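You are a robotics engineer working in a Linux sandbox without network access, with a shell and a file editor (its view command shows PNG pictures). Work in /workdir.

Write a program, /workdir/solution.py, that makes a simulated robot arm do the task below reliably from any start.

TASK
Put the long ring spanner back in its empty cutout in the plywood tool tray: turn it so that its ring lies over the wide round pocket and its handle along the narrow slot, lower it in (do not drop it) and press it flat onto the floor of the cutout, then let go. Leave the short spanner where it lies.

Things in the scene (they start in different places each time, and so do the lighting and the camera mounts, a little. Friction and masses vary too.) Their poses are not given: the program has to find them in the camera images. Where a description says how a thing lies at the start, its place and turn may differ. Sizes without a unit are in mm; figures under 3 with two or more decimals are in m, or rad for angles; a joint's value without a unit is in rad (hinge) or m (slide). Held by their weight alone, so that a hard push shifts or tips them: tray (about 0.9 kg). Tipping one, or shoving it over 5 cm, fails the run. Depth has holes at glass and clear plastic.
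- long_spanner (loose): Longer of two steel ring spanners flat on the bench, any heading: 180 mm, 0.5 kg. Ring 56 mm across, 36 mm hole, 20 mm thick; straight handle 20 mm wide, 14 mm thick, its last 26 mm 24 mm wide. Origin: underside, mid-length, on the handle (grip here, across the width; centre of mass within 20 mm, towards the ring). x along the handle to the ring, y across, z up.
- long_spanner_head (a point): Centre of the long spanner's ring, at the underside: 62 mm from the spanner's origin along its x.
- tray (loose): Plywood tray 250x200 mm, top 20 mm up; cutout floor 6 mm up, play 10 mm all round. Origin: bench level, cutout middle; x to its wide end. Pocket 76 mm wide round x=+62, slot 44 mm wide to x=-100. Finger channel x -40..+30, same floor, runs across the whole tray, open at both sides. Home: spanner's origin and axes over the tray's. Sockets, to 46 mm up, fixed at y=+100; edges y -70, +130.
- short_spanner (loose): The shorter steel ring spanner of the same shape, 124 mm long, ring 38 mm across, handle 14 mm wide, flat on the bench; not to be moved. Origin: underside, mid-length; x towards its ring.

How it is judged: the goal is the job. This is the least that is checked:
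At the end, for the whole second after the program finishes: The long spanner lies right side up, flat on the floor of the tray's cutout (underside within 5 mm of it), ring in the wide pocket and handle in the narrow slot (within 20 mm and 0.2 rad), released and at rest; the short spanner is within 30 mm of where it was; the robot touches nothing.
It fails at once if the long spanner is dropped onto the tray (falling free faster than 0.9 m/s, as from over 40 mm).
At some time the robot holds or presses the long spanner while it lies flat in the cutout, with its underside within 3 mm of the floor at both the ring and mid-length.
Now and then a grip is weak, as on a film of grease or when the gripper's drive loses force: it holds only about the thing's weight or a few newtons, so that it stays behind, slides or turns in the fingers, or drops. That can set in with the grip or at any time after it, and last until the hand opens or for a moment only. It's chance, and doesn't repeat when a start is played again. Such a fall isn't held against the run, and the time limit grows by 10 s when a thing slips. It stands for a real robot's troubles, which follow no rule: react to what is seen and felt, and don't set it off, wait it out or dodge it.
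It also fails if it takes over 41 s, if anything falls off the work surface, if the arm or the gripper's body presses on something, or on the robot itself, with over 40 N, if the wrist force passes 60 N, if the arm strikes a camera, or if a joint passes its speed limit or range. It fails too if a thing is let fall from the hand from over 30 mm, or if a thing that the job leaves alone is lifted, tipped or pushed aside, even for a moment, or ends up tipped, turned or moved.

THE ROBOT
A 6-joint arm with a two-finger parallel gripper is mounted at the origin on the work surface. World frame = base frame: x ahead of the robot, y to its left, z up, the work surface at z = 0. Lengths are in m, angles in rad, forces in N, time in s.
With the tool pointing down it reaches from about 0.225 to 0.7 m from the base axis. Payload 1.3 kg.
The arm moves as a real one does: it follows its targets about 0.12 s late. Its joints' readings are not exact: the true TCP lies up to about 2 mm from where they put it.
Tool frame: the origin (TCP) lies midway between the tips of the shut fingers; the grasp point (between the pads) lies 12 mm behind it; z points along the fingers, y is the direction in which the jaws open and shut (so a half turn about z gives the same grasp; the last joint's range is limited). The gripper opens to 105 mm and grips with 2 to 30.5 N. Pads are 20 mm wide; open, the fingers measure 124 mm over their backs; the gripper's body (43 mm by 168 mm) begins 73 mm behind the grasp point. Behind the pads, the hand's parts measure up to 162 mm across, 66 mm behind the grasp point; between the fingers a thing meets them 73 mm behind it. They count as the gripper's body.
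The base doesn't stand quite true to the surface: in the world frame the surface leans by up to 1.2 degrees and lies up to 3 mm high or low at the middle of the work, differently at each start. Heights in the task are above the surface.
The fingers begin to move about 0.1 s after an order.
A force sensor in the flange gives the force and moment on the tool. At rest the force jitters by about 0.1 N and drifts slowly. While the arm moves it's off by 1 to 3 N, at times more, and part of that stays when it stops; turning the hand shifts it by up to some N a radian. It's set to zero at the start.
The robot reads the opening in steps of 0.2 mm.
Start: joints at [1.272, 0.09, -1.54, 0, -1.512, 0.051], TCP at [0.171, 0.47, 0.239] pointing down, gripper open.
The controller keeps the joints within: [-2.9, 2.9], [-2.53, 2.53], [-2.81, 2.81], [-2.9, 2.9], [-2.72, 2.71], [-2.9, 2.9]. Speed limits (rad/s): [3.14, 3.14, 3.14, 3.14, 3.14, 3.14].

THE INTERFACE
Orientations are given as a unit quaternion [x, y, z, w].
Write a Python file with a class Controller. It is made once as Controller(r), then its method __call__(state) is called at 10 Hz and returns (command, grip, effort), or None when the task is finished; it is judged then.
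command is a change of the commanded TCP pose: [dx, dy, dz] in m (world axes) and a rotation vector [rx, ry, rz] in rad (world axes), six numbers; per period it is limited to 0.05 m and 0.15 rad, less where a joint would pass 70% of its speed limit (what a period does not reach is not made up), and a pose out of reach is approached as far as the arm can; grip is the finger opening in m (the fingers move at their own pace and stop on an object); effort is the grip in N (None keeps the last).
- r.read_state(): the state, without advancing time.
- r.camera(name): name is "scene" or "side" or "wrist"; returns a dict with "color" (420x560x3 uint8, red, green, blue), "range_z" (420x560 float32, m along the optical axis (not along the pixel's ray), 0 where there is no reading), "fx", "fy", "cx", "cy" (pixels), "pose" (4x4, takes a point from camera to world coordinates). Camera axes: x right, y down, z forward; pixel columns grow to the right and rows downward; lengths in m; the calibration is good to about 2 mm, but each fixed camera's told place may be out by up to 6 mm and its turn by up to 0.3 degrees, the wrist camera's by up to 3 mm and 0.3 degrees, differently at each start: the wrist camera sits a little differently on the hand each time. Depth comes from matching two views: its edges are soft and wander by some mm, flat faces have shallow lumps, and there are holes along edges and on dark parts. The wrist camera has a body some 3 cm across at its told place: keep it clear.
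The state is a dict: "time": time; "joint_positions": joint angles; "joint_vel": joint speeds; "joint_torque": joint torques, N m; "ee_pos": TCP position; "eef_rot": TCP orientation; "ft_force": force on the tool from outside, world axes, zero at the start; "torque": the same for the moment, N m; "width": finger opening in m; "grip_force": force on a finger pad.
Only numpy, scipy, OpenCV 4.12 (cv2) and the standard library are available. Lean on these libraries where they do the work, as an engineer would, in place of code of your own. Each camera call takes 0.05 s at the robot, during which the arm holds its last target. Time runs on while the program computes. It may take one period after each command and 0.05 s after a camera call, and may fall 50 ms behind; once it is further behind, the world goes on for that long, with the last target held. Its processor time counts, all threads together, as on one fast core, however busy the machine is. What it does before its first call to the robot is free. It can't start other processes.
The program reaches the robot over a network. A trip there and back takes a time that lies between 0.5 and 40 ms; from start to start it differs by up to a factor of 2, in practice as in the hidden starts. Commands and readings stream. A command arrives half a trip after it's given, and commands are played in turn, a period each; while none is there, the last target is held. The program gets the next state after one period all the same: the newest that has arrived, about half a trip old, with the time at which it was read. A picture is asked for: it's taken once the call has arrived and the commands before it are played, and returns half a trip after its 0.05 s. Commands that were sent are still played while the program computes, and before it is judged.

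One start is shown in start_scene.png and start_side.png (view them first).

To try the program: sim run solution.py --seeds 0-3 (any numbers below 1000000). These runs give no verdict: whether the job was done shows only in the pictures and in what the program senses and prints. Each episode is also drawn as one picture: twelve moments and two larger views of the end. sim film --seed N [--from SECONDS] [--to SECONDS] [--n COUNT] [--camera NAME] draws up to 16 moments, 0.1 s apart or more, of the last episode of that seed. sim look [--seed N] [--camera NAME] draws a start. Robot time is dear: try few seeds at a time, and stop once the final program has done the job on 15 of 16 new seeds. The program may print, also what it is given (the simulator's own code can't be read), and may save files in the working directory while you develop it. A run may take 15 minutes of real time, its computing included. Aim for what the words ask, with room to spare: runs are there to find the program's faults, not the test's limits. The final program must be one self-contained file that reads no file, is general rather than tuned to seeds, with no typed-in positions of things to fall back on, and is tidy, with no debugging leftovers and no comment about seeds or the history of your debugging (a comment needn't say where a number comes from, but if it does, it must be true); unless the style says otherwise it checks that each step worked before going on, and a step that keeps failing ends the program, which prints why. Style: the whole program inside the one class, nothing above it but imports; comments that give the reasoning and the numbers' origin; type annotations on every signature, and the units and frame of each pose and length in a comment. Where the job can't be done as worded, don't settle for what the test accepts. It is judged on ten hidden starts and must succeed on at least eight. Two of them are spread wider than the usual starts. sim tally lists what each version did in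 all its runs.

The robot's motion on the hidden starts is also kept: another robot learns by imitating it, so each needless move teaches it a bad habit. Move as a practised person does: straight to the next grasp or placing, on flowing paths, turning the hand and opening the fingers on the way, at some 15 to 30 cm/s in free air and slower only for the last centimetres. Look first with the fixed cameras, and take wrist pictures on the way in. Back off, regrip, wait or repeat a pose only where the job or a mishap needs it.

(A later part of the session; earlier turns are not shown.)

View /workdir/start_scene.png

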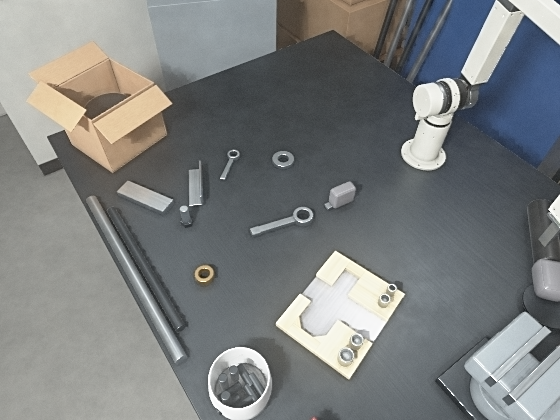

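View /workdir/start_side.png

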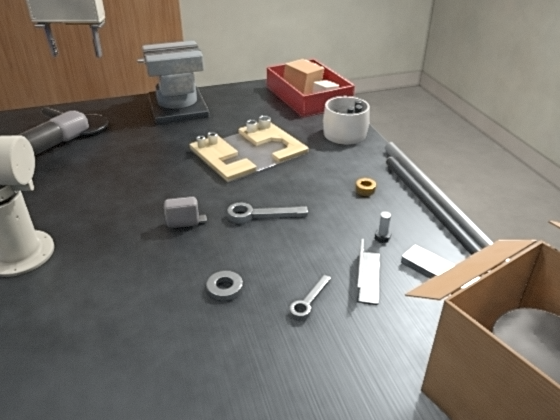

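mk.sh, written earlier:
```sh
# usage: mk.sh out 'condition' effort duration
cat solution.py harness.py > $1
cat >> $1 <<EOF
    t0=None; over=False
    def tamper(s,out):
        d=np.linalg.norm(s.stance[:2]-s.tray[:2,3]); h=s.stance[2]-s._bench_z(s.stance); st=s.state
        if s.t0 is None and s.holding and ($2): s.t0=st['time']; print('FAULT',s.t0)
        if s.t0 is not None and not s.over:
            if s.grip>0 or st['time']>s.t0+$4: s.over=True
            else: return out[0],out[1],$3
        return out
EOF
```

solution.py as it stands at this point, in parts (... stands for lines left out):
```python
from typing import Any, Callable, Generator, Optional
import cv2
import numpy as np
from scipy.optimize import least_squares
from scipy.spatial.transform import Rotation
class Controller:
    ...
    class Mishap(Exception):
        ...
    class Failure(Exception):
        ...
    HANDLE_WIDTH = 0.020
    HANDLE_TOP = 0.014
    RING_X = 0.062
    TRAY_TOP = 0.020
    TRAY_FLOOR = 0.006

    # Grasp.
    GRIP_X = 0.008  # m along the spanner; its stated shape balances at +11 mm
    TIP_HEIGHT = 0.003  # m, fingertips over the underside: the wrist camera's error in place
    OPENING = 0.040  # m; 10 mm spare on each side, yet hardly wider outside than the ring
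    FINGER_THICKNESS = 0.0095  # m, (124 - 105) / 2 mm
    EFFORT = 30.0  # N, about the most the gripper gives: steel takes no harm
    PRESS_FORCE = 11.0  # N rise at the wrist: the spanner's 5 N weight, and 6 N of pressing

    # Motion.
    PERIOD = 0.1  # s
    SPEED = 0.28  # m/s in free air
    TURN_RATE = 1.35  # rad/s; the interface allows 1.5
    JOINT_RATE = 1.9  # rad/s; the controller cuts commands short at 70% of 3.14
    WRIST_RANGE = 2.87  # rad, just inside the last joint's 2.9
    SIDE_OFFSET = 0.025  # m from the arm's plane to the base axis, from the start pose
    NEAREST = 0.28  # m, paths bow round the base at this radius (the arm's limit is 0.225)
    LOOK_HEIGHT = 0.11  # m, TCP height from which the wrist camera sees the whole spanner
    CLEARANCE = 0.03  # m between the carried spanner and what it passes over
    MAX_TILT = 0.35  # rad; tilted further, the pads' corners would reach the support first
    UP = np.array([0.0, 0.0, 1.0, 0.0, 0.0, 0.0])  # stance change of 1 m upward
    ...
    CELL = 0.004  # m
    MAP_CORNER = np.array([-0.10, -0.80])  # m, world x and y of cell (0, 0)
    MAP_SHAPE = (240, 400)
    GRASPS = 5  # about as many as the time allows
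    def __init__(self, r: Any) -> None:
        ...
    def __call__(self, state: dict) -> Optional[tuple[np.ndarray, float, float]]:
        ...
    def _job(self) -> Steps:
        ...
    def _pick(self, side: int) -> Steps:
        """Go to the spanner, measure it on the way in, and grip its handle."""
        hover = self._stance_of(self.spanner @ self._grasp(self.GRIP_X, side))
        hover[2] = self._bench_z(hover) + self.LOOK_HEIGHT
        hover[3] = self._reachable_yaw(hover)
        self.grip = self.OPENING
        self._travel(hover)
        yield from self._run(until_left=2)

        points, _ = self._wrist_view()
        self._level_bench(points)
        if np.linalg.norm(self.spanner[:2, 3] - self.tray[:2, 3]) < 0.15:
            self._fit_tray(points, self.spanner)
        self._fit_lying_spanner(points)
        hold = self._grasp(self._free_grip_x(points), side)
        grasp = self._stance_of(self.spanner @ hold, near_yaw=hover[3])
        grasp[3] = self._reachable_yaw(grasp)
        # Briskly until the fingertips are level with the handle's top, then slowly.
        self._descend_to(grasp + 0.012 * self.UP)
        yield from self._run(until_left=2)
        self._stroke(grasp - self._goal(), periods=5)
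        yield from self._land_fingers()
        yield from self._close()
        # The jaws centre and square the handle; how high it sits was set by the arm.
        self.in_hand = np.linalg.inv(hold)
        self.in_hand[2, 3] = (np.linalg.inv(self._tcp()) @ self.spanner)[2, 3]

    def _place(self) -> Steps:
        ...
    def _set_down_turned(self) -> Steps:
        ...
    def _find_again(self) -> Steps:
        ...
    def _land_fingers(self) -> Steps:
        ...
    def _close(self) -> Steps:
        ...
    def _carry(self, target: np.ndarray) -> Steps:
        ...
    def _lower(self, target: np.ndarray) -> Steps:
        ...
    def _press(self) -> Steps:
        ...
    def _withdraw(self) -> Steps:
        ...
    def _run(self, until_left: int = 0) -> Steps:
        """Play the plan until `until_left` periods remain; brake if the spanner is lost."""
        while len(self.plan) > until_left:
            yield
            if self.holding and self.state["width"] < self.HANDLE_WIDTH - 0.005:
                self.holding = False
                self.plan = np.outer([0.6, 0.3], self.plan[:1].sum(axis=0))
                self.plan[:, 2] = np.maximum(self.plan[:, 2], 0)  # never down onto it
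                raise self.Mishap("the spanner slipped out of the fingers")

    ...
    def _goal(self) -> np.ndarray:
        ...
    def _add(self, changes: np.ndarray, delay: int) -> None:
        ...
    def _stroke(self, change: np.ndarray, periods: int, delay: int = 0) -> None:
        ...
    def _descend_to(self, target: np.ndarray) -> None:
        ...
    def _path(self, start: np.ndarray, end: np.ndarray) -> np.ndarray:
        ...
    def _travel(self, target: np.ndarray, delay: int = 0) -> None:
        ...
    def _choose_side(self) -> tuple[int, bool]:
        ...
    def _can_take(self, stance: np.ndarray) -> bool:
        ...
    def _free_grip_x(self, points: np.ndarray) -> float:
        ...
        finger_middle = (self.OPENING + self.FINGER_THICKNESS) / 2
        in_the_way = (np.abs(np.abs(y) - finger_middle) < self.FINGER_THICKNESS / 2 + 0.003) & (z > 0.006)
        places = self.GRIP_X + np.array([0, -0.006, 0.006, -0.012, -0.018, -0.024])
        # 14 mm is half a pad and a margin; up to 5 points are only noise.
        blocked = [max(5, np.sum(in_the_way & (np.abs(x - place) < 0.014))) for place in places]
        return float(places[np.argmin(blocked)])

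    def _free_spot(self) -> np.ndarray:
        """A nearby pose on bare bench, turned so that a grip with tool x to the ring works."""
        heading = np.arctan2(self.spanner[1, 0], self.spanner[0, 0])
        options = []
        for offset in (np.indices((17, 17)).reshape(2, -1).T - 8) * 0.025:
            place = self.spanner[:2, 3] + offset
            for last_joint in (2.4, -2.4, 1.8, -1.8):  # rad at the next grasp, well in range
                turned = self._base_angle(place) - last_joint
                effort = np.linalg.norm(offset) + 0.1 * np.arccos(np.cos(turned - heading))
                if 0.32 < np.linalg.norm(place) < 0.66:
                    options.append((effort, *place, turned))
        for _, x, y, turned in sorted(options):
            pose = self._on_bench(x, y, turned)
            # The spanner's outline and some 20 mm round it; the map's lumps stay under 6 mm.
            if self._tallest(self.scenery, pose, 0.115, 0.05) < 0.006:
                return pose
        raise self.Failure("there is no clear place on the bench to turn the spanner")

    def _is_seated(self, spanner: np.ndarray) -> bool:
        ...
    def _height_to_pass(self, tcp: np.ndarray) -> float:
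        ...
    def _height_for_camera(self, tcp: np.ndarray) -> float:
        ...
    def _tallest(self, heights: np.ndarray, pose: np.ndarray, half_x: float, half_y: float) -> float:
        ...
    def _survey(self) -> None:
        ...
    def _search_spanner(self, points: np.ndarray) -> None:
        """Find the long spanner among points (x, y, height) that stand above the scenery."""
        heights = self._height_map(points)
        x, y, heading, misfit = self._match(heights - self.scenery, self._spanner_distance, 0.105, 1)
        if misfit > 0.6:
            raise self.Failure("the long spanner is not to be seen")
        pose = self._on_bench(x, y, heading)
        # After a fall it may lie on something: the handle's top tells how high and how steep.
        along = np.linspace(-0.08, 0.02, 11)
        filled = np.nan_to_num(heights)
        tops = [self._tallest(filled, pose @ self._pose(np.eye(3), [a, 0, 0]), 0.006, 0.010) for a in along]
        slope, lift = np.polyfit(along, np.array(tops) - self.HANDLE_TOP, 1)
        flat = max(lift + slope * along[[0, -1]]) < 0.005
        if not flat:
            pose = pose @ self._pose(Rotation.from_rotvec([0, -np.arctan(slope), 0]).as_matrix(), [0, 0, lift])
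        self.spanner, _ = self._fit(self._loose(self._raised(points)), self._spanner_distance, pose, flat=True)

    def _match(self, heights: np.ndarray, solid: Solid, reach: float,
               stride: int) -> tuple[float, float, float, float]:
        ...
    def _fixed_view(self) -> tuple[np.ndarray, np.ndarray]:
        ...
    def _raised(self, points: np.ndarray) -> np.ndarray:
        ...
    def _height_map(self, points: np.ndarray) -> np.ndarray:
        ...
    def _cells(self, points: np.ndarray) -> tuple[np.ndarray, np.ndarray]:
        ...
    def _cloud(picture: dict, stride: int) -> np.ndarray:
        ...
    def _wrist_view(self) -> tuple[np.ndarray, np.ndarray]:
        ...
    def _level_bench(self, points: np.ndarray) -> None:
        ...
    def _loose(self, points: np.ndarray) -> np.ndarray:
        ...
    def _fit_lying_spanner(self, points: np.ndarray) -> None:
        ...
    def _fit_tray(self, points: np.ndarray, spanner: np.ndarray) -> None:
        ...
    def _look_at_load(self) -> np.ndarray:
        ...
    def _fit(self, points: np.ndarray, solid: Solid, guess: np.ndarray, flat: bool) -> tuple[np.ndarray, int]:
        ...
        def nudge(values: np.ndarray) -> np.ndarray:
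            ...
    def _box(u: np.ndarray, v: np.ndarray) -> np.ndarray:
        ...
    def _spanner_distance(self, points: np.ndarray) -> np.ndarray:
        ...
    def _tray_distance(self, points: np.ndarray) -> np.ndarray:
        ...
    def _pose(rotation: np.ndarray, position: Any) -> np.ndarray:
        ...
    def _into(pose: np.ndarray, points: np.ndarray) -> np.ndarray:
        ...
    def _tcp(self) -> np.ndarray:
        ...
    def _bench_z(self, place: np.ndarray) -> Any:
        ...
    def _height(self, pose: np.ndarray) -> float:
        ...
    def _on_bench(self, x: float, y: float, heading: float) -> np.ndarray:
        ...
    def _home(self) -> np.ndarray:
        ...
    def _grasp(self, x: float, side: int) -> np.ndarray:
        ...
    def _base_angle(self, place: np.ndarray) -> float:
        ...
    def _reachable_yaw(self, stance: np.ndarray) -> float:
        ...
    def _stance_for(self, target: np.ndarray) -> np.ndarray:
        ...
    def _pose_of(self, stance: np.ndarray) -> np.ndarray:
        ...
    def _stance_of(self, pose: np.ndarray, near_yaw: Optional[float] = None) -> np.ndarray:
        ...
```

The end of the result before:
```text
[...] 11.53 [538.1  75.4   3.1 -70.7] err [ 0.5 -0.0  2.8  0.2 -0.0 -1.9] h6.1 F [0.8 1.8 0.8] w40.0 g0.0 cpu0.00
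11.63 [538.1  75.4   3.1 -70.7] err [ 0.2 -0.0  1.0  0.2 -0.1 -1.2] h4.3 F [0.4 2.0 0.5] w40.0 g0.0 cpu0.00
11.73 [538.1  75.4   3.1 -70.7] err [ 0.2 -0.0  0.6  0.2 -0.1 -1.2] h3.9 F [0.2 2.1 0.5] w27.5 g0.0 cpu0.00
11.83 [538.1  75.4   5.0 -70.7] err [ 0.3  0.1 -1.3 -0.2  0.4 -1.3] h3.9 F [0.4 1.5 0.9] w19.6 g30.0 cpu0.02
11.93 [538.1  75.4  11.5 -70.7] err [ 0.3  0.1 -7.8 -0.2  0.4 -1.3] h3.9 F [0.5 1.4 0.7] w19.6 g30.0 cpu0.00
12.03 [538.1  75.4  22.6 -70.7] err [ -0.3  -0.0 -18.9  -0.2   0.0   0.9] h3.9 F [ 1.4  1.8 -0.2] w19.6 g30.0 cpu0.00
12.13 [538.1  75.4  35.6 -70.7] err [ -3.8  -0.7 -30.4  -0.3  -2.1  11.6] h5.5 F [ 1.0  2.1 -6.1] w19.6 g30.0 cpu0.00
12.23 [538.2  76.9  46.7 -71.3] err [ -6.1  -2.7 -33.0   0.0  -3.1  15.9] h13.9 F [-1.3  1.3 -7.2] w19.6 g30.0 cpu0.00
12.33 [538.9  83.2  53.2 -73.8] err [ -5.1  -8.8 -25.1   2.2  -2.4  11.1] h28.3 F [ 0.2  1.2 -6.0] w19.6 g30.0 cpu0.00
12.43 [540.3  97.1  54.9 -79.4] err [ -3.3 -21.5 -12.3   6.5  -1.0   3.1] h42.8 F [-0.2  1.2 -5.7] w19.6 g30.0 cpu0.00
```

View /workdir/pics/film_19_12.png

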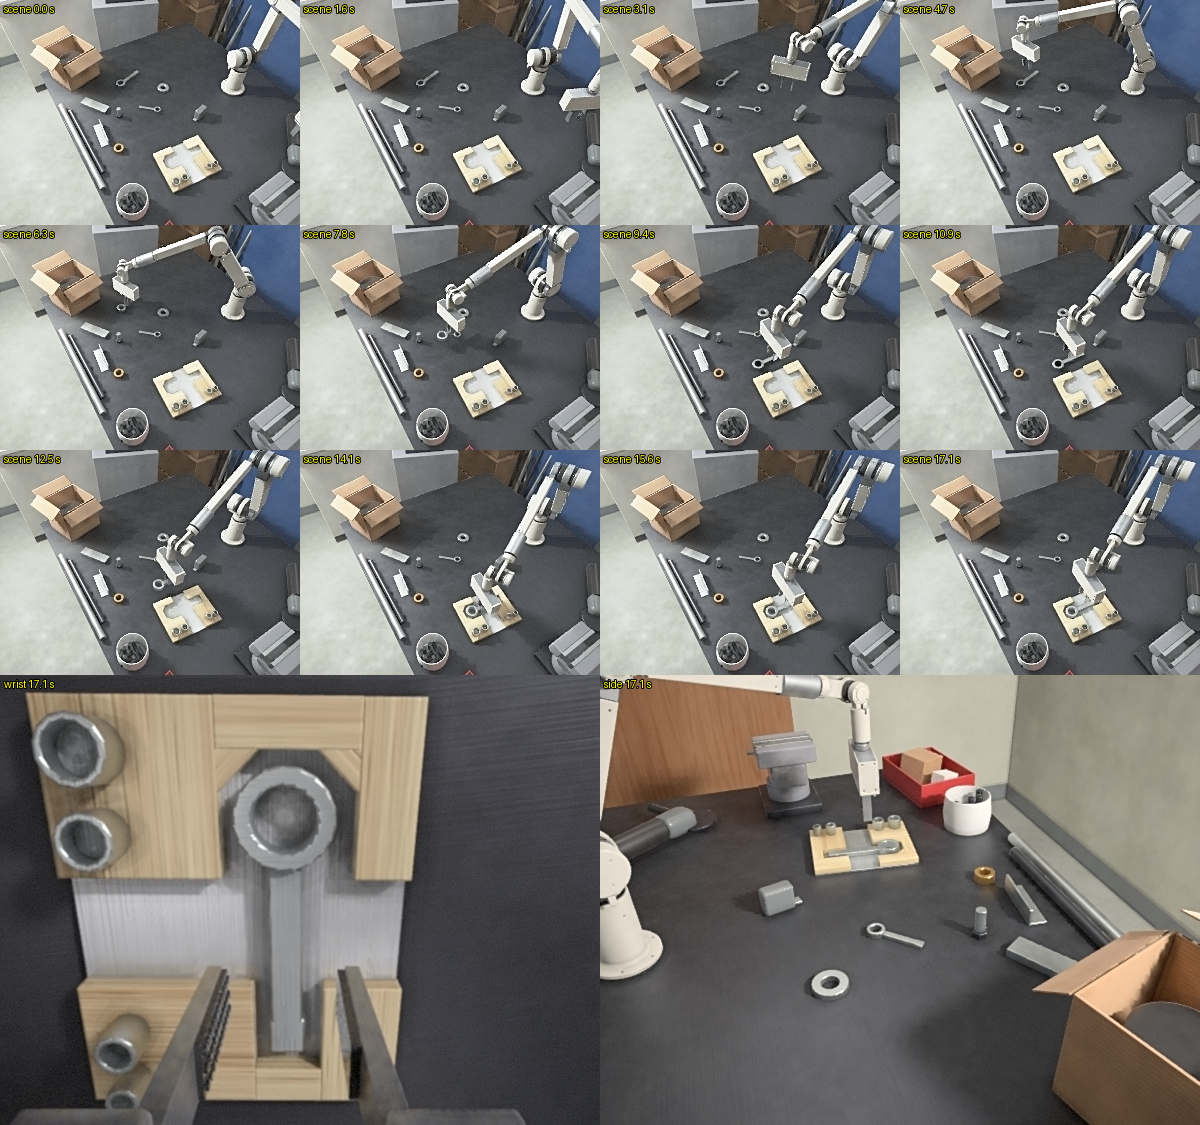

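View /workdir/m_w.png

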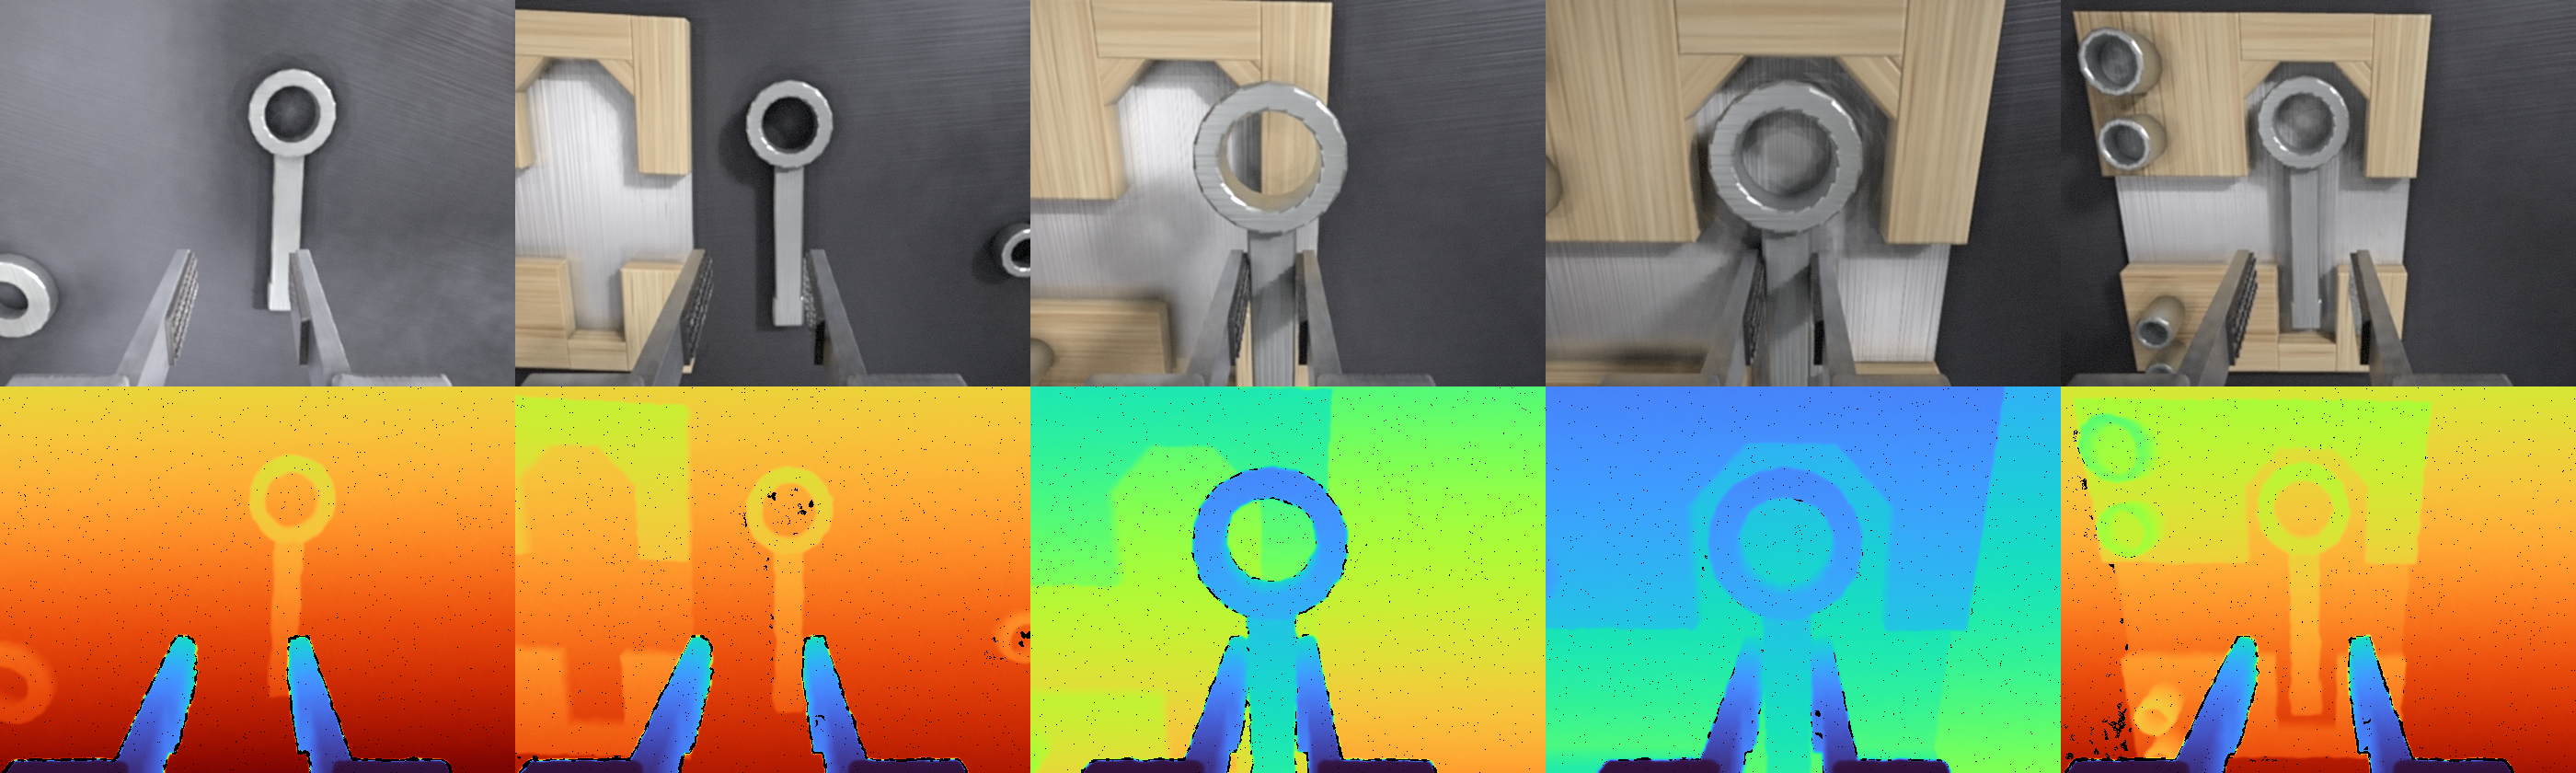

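```bash
cd /workdir; cat > com.py <<'E'
import pickle,glob,numpy as np
from scipy.spatial.transform import Rotation as R
for f in sorted(glob.glob('logs/*.pkl')):
    L,P=pickle.load(open(f,'rb'))
    g=np.array([l['grip_force'] for l in L]);i=[k for k in range(1,len(L)) if g[k]>24 and g[k-1]<24]
    for k in i:
        if g[k+8]<24: continue
        def w(ks):
            o=[]
            for j in ks:
                M=R.from_quat(L[j]['eef_rot']).as_matrix();o.append(np.r_[M.T@L[j]['ft_force'],M.T@L[j]['torque']])
            return np.mean(o,0)
        e=max(j for j in range(k,len(L)) if g[k:j+1].min()>24)
        d=w(range(e-9,e-6))-w(range(e+2,e+4)); d0=w(range(k+5,k+9))-w(range(k-3,k-1))
        print(f,d0.round(3),'|',d.round(3),'q6 end',L[e]['joint_positions'][5].round(1))
E
python3 com.py
```

```text
logs/426_243.pkl [-0.669 -1.234  4.467  0.108 -0.11   0.006] | [-1.110e-01  3.710e-01  5.811e+00  6.000e-03 -4.000e-02  3.000e-03] q6 end 0.1
logs/484_276.pkl [ 0.485  0.146  4.048 -0.036  0.062  0.013] | [ 3.820e-01 -2.900e-02  4.777e+00 -2.000e-03  2.200e-02  1.600e-02] q6 end -2.6
logs/491_321.pkl [-0.896  0.238  3.767 -0.05  -0.072 -0.005] | [-4.130e-01  1.290e-01  4.323e+00 -1.400e-02 -2.400e-02 -1.000e-03] q6 end 0.7
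logs/508_141.pkl [-0.953  1.531  5.496 -0.073 -0.233  0.013] | [-0.891  0.042  4.852 -0.008 -0.296  0.008] q6 end 0.5
logs/544_264.pkl [-1.585e+00  7.980e-01  5.536e+00  1.000e-03 -7.500e-02  2.000e-03] | [-0.076 -0.215  4.473  0.012  0.04  -0.013] q6 end -2.5
logs/545_214.pkl [-0.344  1.227  4.429 -0.096 -0.02  -0.011] | [ 1.478  2.544  5.052 -0.043 -0.027  0.012] q6 end 0.1
logs/545_214.pkl [-2.700e-01  6.390e-01  5.965e+00 -9.200e-02  1.500e-02 -1.000e-03] | [ 0.581 -0.048  4.437  0.008 -0.008  0.01 ] q6 end 0.5
logs/553_125.pkl [ 9.900e-02 -1.950e-01  4.811e+00 -2.700e-02  1.500e-01 -2.000e-03] | [-0.144 -0.489  3.897 -0.009  0.123  0.009] q6 end -2.6
logs/563_132.pkl [ 7.760e-01  8.000e-03  3.789e+00 -2.200e-02  1.210e-01  1.000e-03] | [ 1.63e-01  7.40e-02  5.38e+00  4.00e-03  1.50e-02 -7.00e-03] q6 end -2.7
logs/567_223.pkl [0.885 0.414 4.085 0.042 0.055 0.012] | [ 0.166 -0.403  4.84   0.015 -0.019 -0.014] q6 end 0.3
logs/602_211.pkl [-4.870e-01  3.550e-01  3.602e+00 -5.500e-02  1.300e-02 -3.000e-03] | [-0.018 -0.229  3.942  0.018  0.056  0.017] q6 end -2.7
logs/602_212.pkl [ 1.900e-02  1.583e+00  4.649e+00 -8.600e-02 -6.800e-02 -1.000e-03] | [ 0.927  0.966  4.081 -0.018 -0.037 -0.033] q6 end 0.3
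logs/602_212.pkl [ -3.031   1.349 -11.943  -0.312  -0.6    -0.012] | [-1.612  0.549 -5.321 -0.102 -0.303 -0.015] q6 end 0.5
logs/623_89.pkl [-1.189  0.963  4.393 -0.08  -0.02   0.006] | [ 1.787  1.14   6.11  -0.122  0.338 -0.027] q6 end -2.8
```

```bash
cd /workdir; cat > rep2.py <<'E'
import pickle,glob,sys,numpy as np,solution
np.set_printoptions(precision=0,suppress=True,linewidth=170)
class R:
    def __init__(s,L,P): s.L=L;s.P=list(P)
    def read_state(s): return s.L[0]
    def camera(s,n):
        m,t,p=s.P.pop(0);assert m==n;return p
class C(solution.Controller):
    def _free_grip_x(s,points):
        r=super()._free_grip_x(points);p=s._into(s.spanner,points);x,y,z=p.T
        k=(abs(abs(y)-.025)<.008)&(z>.006)&(x>-.035)&(x<.03)
        print(r,k.sum(),'z',np.sort(z[k])[::max(1,k.sum()//8)]*1e3,'x',np.sort(x[k])[::max(1,k.sum()//8)]*1e3);return r
for f in sorted(glob.glob('logs/*.pkl')):
    L,P=pickle.load(open(f,'rb'));c=C(R(L,P));print(f)
    try:
      for l in L:
        if c(l) is None: break
    except Exception as e: print('x',repr(e))
E
OMP_NUM_THREADS=1 python3 rep2.py
```

```text
logs/426_243.pkl
0.008 11 z [ 90.  99.  99. 102. 108. 109. 122. 125. 130. 132. 139.] x [-30. -26. -24. -17. -16. -13.  -7.  -6.  -3.  14.  16.]
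At 6.4 s: the grip came to only 0 N.
x AssertionError()
logs/484_276.pkl
0.008 0 z [] x []
Done: the spanner lies flat in its cutout.
logs/491_321.pkl
0.008 4 z [ 6. 11. 19. 31.] x [-31. -31. -19. -19.]
Done: the spanner lies flat in its cutout.
logs/508_141.pkl
0.008 2 z [11. 12.] x [-31. -22.]
At 6.4 s: the spanner slipped out of the fingers.
-0.016 33 z [  7.  80.  91.  96. 100. 104. 105. 117. 141.] x [-34. -19. -15. -10.  -0.   3.   5.  11.  22.]
Done: the spanner lies flat in its cutout.
logs/544_264.pkl
0.002 21 z [ 15.  52.  87.  88.  92.  93. 101. 103. 108. 136. 151.] x [-32. -29. -24. -21. -21. -18.  -1.   3.   8.  19.  29.]
Done: the spanner lies flat in its cutout.
logs/545_214.pkl
0.008 0 z [] x []
At 8.3 s: the spanner slipped out of the fingers.
0.008 4 z [  9.  10.  33. 131.] x [-34. -31. -30. -28.]
Done: the spanner lies flat in its cutout.
logs/553_125.pkl
0.008 0 z [] x []
At 5.6 s: the spanner slipped out of the fingers.
-0.016 20 z [ 75.  83.  94.  95.  97. 100. 103. 104. 105. 107.] x [-2.  1.  3.  5. 10. 15. 16. 18. 23. 29.]
Done: the spanner lies flat in its cutout.
logs/563_132.pkl
0.008 0 z [] x []
Done: the spanner lies flat in its cutout.
logs/567_223.pkl
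0.008 3 z [ 81.  99. 108.] x [-35. -35. -19.]
Done: the spanner lies flat in its cutout.
logs/602_211.pkl
0.008 0 z [] x []
Done: the spanner lies flat in its cutout.
logs/602_212.pkl
0.008 3 z [ 24.  42. 140.] x [-23. -21. -17.]
At 8.7 s: the spanner slipped out of the fingers.
0.014 36 z [  8.  11.  14.  22.  54.  71.  79.  92. 125.] x [-35. -33. -32. -31. -29. -23. -15.  -5.   3.]
Done: the spanner lies flat in its cutout.
logs/623_89.pkl
0.008 0 z [] x []
Done: the spanner lies flat in its cutout.
```

```bash
cd /workdir; python3 - <<'E'
s=open('solution.py').read()
def rep(a,b):
    global s
    assert s.count(a)==1,a
    s=s.replace(a,b)
rep("GRIP_X = 0.008  # m along the spanner; its stated shape balances at +11 mm","GRIP_X = 0.011  # m along the spanner, where its stated shape balances, so it does not swing")
i=s.index("    def _free_grip_x");j=s.index("    def _free_spot")
s=s[:i]+'''    def _room_for_fingers(self, points: np.ndarray) -> tuple[float, float]:
        """The spanner x nearest the balance, and the opening, that keep clear of world points."""
        x, y, z = self._into(self.spanner, points).T
        low = (z > 0.006) & (z < 0.06)  # anything higher is stray depth off the fingers' edges
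        options = []
        for shift in (0, -0.006, 0.006, -0.012, -0.018, -0.024):
            for opening in (self.OPENING, self.TIGHT_OPENING):
                # Each finger's footprint and 3 mm round it; a real obstacle gives over 15 points.
                inside = np.abs(np.abs(y) - (opening + self.FINGER_THICKNESS) / 2) < self.FINGER_THICKNESS / 2 + 0.003
                inside &= np.abs(x - self.GRIP_X - shift) < 0.013
                options.append((max(15, np.sum(inside & low)), self.GRIP_X + shift, opening))
        return min(options, key=lambda option: option[0])[1:]

'''+s[j:]
rep("        hold = self._grasp(self._free_grip_x(points), side)\n","        grip_x, self.grip = self._room_for_fingers(points)\n        hold = self._grasp(grip_x, side)\n")
rep("    FINGER_THICKNESS =","    TIGHT_OPENING = 0.030  # m, for a spanner that has fallen close beside something\n    FINGER_THICKNESS =")
rep("""            if self.holding and self.state["width"] < self.HANDLE_WIDTH - 0.005:
""","""            # No part of the spanner is thinner than the ring's 10 mm wall.
            if self.holding and (self.state["width"] < 0.008 or self.state["grip_force"] < 0.5):
""")
rep("slope, lift = np.polyfit(along, np.array(tops) - self.HANDLE_TOP, 1)","slope, lift, _, _ = theilslopes(np.array(tops) - self.HANDLE_TOP, along)")
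rep("import Rotation\n","import Rotation\nfrom scipy.stats import theilslopes\n")
rep("""        flat = max(lift + slope * along[[0, -1]]) < 0.005
        if not flat:
""","""        if max(lift + slope * along[[0, -1]]) > 0.005:
""")
open('solution.py','w').write(s)
E
cat >> harness.py <<'E'
    def _room_for_fingers(s,p):
        r=super()._room_for_fingers(p); print('room',r,'spanner',brief(s.spanner)); return r
E
sh mk.sh f1.py 'd<0.055' 2.0 99; sh mk.sh f2.py 'd<0.085' 2.0 99; sh mk.sh f3.py 'd<0.3' 4.0 99; echo "    GRIP_X=0.0" >> f3.py; cat solution.py harness.py > f4.py; echo "    WRIST_RANGE=2.45" >> f4.py
sim run f1.py --seeds 14; sim run f2.py --seeds 15; sim run f3.py --seeds 16;  sim run f4.py --seeds 0
```

```text
seed 14: ran (15.33 s, 1.05 s of it while the program computed)
  peaks (forces smoothed over 0.04 s; joint_speed as a share of its limit): {'wrist_N': 7.57, 'joint_speed': 0.23}
  printed:
    match [0.5    0.272  0.4189 0.075 ]
    0.06 fit tray moved [-1.301 -0.347  0.432 -0.061  0.     0.   ] (4081,) 0.036s
    match [ 0.536  -0.076   0.5585  0.2051]
    0.06 fit span moved [ 1.13  -0.353 -1.255  0.044  0.     0.   ] (698,) 0.028s
    3.47 fit span moved [-2.928 -5.634  1.209  0.009  0.001  0.004] (948,) 0.016s
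    room (0.011, 0.04) spanner [537.928 -82.002   0.883   0.612  -0.005  -0.011]
    4.92 seated False [ -87.11  -344.464   -6.478    0.254    0.       0.   ]
    FAULT 6.625
    At 6.7 s: the spanner slipped out of the fingers.
    match [0.5    0.216  0.4189 0.5188]
    7.83 fit span moved [ 4.18  -2.241 -5.67   0.032  0.     0.   ] (536,) 0.016s
    8.84 fit tray moved [-0.448 -6.568 -0.334 -0.005  0.     0.   ] (9684,) 0.016s
    8.84 fit span moved [-1.06  -7.856  2.599 -0.005  0.04   0.001] (1178,) 0.020s
    room (0.011, 0.04) spanner [507.11  208.287  18.268   0.446  -0.007  -0.01 ]
    10.31 seated False [-13.495 -55.426  13.73    0.093   0.      0.   ]
    11.11 fit span moved [-0.982 -1.162 -0.363 -0.007  0.001 -0.001] (1788,) 0.012s
    11.11 fit tray moved [-0.333 -0.358 -0.212  0.001  0.     0.   ] (11453,) 0.008s
    12.77 fit span moved [-0.097 -0.057  0.161 -0.001  0.006 -0.   ] (1845,) 0.008s
    12.77 fit tray moved [ 0.172 -0.835 -0.255  0.003  0.    -0.   ] (12664,) 0.012s
    12.77 seated True [ 1.825  1.49  -0.198 -0.004 -0.002  0.   ]
    13.93 fit tray moved [ 0.098  0.84   0.341 -0.005  0.     0.   ] (8650,) 0.012s
    13.93 fit span moved [ 2.152  1.792  0.178 -0.005 -0.002  0.   ] (1175,) 0.016s
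    13.93 seated True [ 2.049  0.962 -0.163 -0.     0.    -0.   ]
    Done: the spanner lies flat in its cutout.
    logs/501_264.pkl max q6 0.699
seed 14 drawn, picture: /workdir/pics/film_21_14.png
1 run
seed 15: ran (15.5 s, 1.11 s of it while the program computed)
  peaks (forces smoothed over 0.04 s; joint_speed as a share of its limit): {'wrist_N': 9.32, 'joint_speed': 0.28}
  printed:
    match [0.436  0.184  6.1436 0.0838]
    0.06 fit tray moved [-0.588  3.091  0.607 -0.071  0.     0.   ] (3923,) 0.048s
    match [ 0.452  -0.172   4.468   0.1123]
    0.06 fit span moved [-0.06  -1.235 -0.944  0.06   0.     0.   ] (797,) 0.028s
    3.81 fit span moved [ 2.935  1.294  1.074 -0.024 -0.007  0.01 ] (983,) 0.008s
    room (0.011, 0.04) spanner [ 451.55  -174.768   -3.223   -1.779    0.017   -0.   ]
    5.28 seated False [  90.897 -350.711   -6.476   -1.568    0.       0.   ]
    FAULT 6.975
    At 7.1 s: the spanner slipped out of the fingers.
    match [0.436  0.108  5.7247 0.3168]
    8.18 fit span moved [ 0.223  2.718  7.476 -0.031  0.     0.   ] (722,) 0.020s
    9.16 fit tray moved [ 1.466 -1.529 -1.537  0.002  0.    -0.   ] (9676,) 0.012s
    9.16 fit span moved [ 1.445 -3.548  2.1    0.012  0.001 -0.031] (1153,) 0.012s
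    room (-0.006999999999999999, 0.03) spanner [437.816 105.627  12.681  -0.575   0.131  -0.017]
    10.53 seated False [ 17.323 -77.632   6.135  -0.369   0.124  -0.033]
    11.43 fit span moved [-0.652 -2.38  -0.079  0.003  0.01   0.027] (1529,) 0.012s
    11.43 fit tray moved [0.025 0.238 0.098 0.002 0.    0.   ] (12944,) 0.008s
    12.98 fit span moved [ 0.171  0.013  0.126 -0.002 -0.003  0.004] (1569,) 0.008s
    12.98 fit tray moved [-0.434 -0.199 -0.161 -0.002  0.    -0.   ] (13715,) 0.012s
    12.98 seated True [ 2.281  1.354  0.362  0.    -0.007  0.007]
    14.14 fit tray moved [ 0.655 -0.531  0.145 -0.002  0.     0.   ] (9633,) 0.008s
    14.14 fit span moved [ 2.879  1.934  0.369  0.004 -0.007 -0.006] (1241,) 0.012s
    14.14 seated True [2.218 2.47  0.224 0.006 0.    0.   ]
    Done: the spanner lies flat in its cutout.
    logs/437_185.pkl max q6 2.465
seed 15 drawn, picture: /workdir/pics/film_22_15.png
1 run
seed 16: ran (18.37 s, 1.69 s of it while the program computed)
  peaks (forces smoothed over 0.04 s; joint_speed as a share of its limit): {'wrist_N': 12.71, 'joint_speed': 0.23}
  printed:
    match [0.572 0.16  0.    0.045]
    0.06 fit tray moved [-2.798  1.859  0.757 -0.008  0.     0.   ] (4094,) 0.048s
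    match [ 0.576  -0.216   0.2793  0.2335]
    0.06 fit span moved [ 0.073 -3.23  -1.051 -0.039  0.     0.   ] (753,) 0.040s
    4.17 fit span moved [-3.671 -2.878  1.018 -0.005  0.004 -0.004] (1066,) 0.008s
    room (0.0, 0.04) spanner [ 574.081 -222.754    6.006    0.235    0.003   -0.006]
    5.64 seated False [   8.035 -384.568   -6.789    0.243    0.       0.   ]
    At 6.0 s: the spanner slipped out of the fingers.
    match [ 0.576  -0.216   0.2793  0.222 ]
    7.14 fit span moved [-2.143 -1.347 -0.774 -0.054  0.     0.   ] (814,) 0.016s
    8.07 fit span moved [-5.079 -2.164  0.504  0.007  0.002 -0.01 ] (1074,) 0.008s
    room (0.0, 0.04) spanner [ 569.844 -221.131    5.818    0.233    0.003   -0.006]
    9.53 seated False [   3.785 -382.979   -7.027    0.241    0.       0.   ]
    FAULT 10.4333
    11.53 fit span moved [-1.483 -2.313  0.044 -0.153  0.063  0.169] (964,) 0.032s
    11.53 fit tray moved [ 1.3   -4.174 -1.834  0.014  0.     0.   ] (11226,) 0.016s
    At 11.8 s: the spanner slipped out of the fingers.
    match [0.564  0.164  0.     0.2131]
    12.85 fit span moved [ 0.707 -1.804 -1.383 -0.018  0.     0.   ] (657,) 0.012s
    13.72 fit tray moved [ 0.264 -0.328  0.724 -0.005  0.     0.   ] (8699,) 0.012s
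    13.72 fit span moved [-1.887 -5.09   1.379 -0.019  0.001 -0.003] (1102,) 0.012s
    room (0.0, 0.04) spanner [562.736 157.179   8.734  -0.037   0.001  -0.007]
    15.19 seated True [-8.006 -0.197 -0.023 -0.038  0.     0.   ]
    15.79 fit span moved [-0.45   0.024 -0.284 -0.008  0.011 -0.006] (2048,) 0.016s
    15.79 fit tray moved [-0.161  0.279 -0.546  0.004  0.     0.   ] (12648,) 0.012s
    15.79 seated True [-5.899  0.857  0.155 -0.05   0.002 -0.003]
    16.95 fit tray moved [ 0.019 -0.232  0.469  0.001  0.     0.   ] (8927,) 0.012s
    16.95 fit span moved [-5.994  0.162  0.507 -0.041  0.001 -0.   ] (1217,) 0.020s
    16.95 seated True [-6.012  0.402  0.038 -0.042  0.     0.   ]
    Done: the spanner lies flat in its cutout.
    logs/571_157.pkl max q6 0.561
seed 16 drawn, picture: /workdir/pics/film_23_16.png
1 run
seed 0: ran (20.15 s, 0.42 s of it while the program computed)
  peaks (forces smoothed over 0.04 s; joint_speed as a share of its limit): {'wrist_N': 8.24, 'joint_speed': 0.59}
  printed:
    match [0.556  0.128  6.0039 0.0528]
    0.06 fit tray moved [0.09  3.496 0.687 0.037 0.    0.   ] (3860,) 0.036s
    match [ 0.54   -0.348   2.5133  0.1666]
    0.06 fit span moved [ 1.342 -1.449 -1.109 -0.02   0.    -0.   ] (1013,) 0.028s
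    4.08 fit span moved [-1.833  3.82   1.311 -0.017  0.008 -0.007] (1242,) 0.012s
    room (0.011, 0.04) spanner [ 538.922 -350.193    0.002    2.477   -0.013   -0.008]
    The wrist cannot turn that far in one go: setting the spanner down to regrip.
    6.65 fit span moved [ 0.204  1.46  -0.143  0.004  0.004 -0.001] (1689,) 0.008s
    6.65 fit tray moved [ 0.  0.  0.  0.  0. -0.] (0,) 0.000s
    12.21 fit span moved [-2.251 -4.463 -0.015 -0.003  0.008 -0.005] (1057,) 0.016s
    room (0.011, 0.04) spanner [ 568.883 -325.804    0.215    1.912   -0.015    0.   ]
    13.67 seated False [ 121.078 -441.021   -6.701    2.154    0.       0.   ]
    15.87 fit span moved [ 0.608 -1.769 -0.11  -0.     0.01  -0.003] (1815,) 0.020s
    15.87 fit tray moved [ 5.54  -0.771 -1.702  0.006  0.    -0.   ] (11288,) 0.016s
    17.63 fit span moved [-0.075  0.108  0.068  0.001  0.     0.001] (1875,) 0.008s
    17.63 fit tray moved [-0.116 -1.259 -0.021 -0.001  0.     0.   ] (12527,) 0.008s
    17.63 seated True [ 1.839  2.992 -0.507  0.003 -0.007  0.003]
    18.79 fit tray moved [ 0.224  1.006 -0.023  0.002  0.     0.   ] (8622,) 0.016s
    18.79 fit span moved [ 1.975  3.552 -0.414 -0.002 -0.006  0.   ] (1185,) 0.020s
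    18.79 seated True [ 1.756  2.542 -0.391 -0.004  0.    -0.   ]
    Done: the spanner lies flat in its cutout.
    logs/562_129.pkl max q6 2.391
seed 0 drawn, picture: /workdir/pics/film_24_0.png
1 run
```

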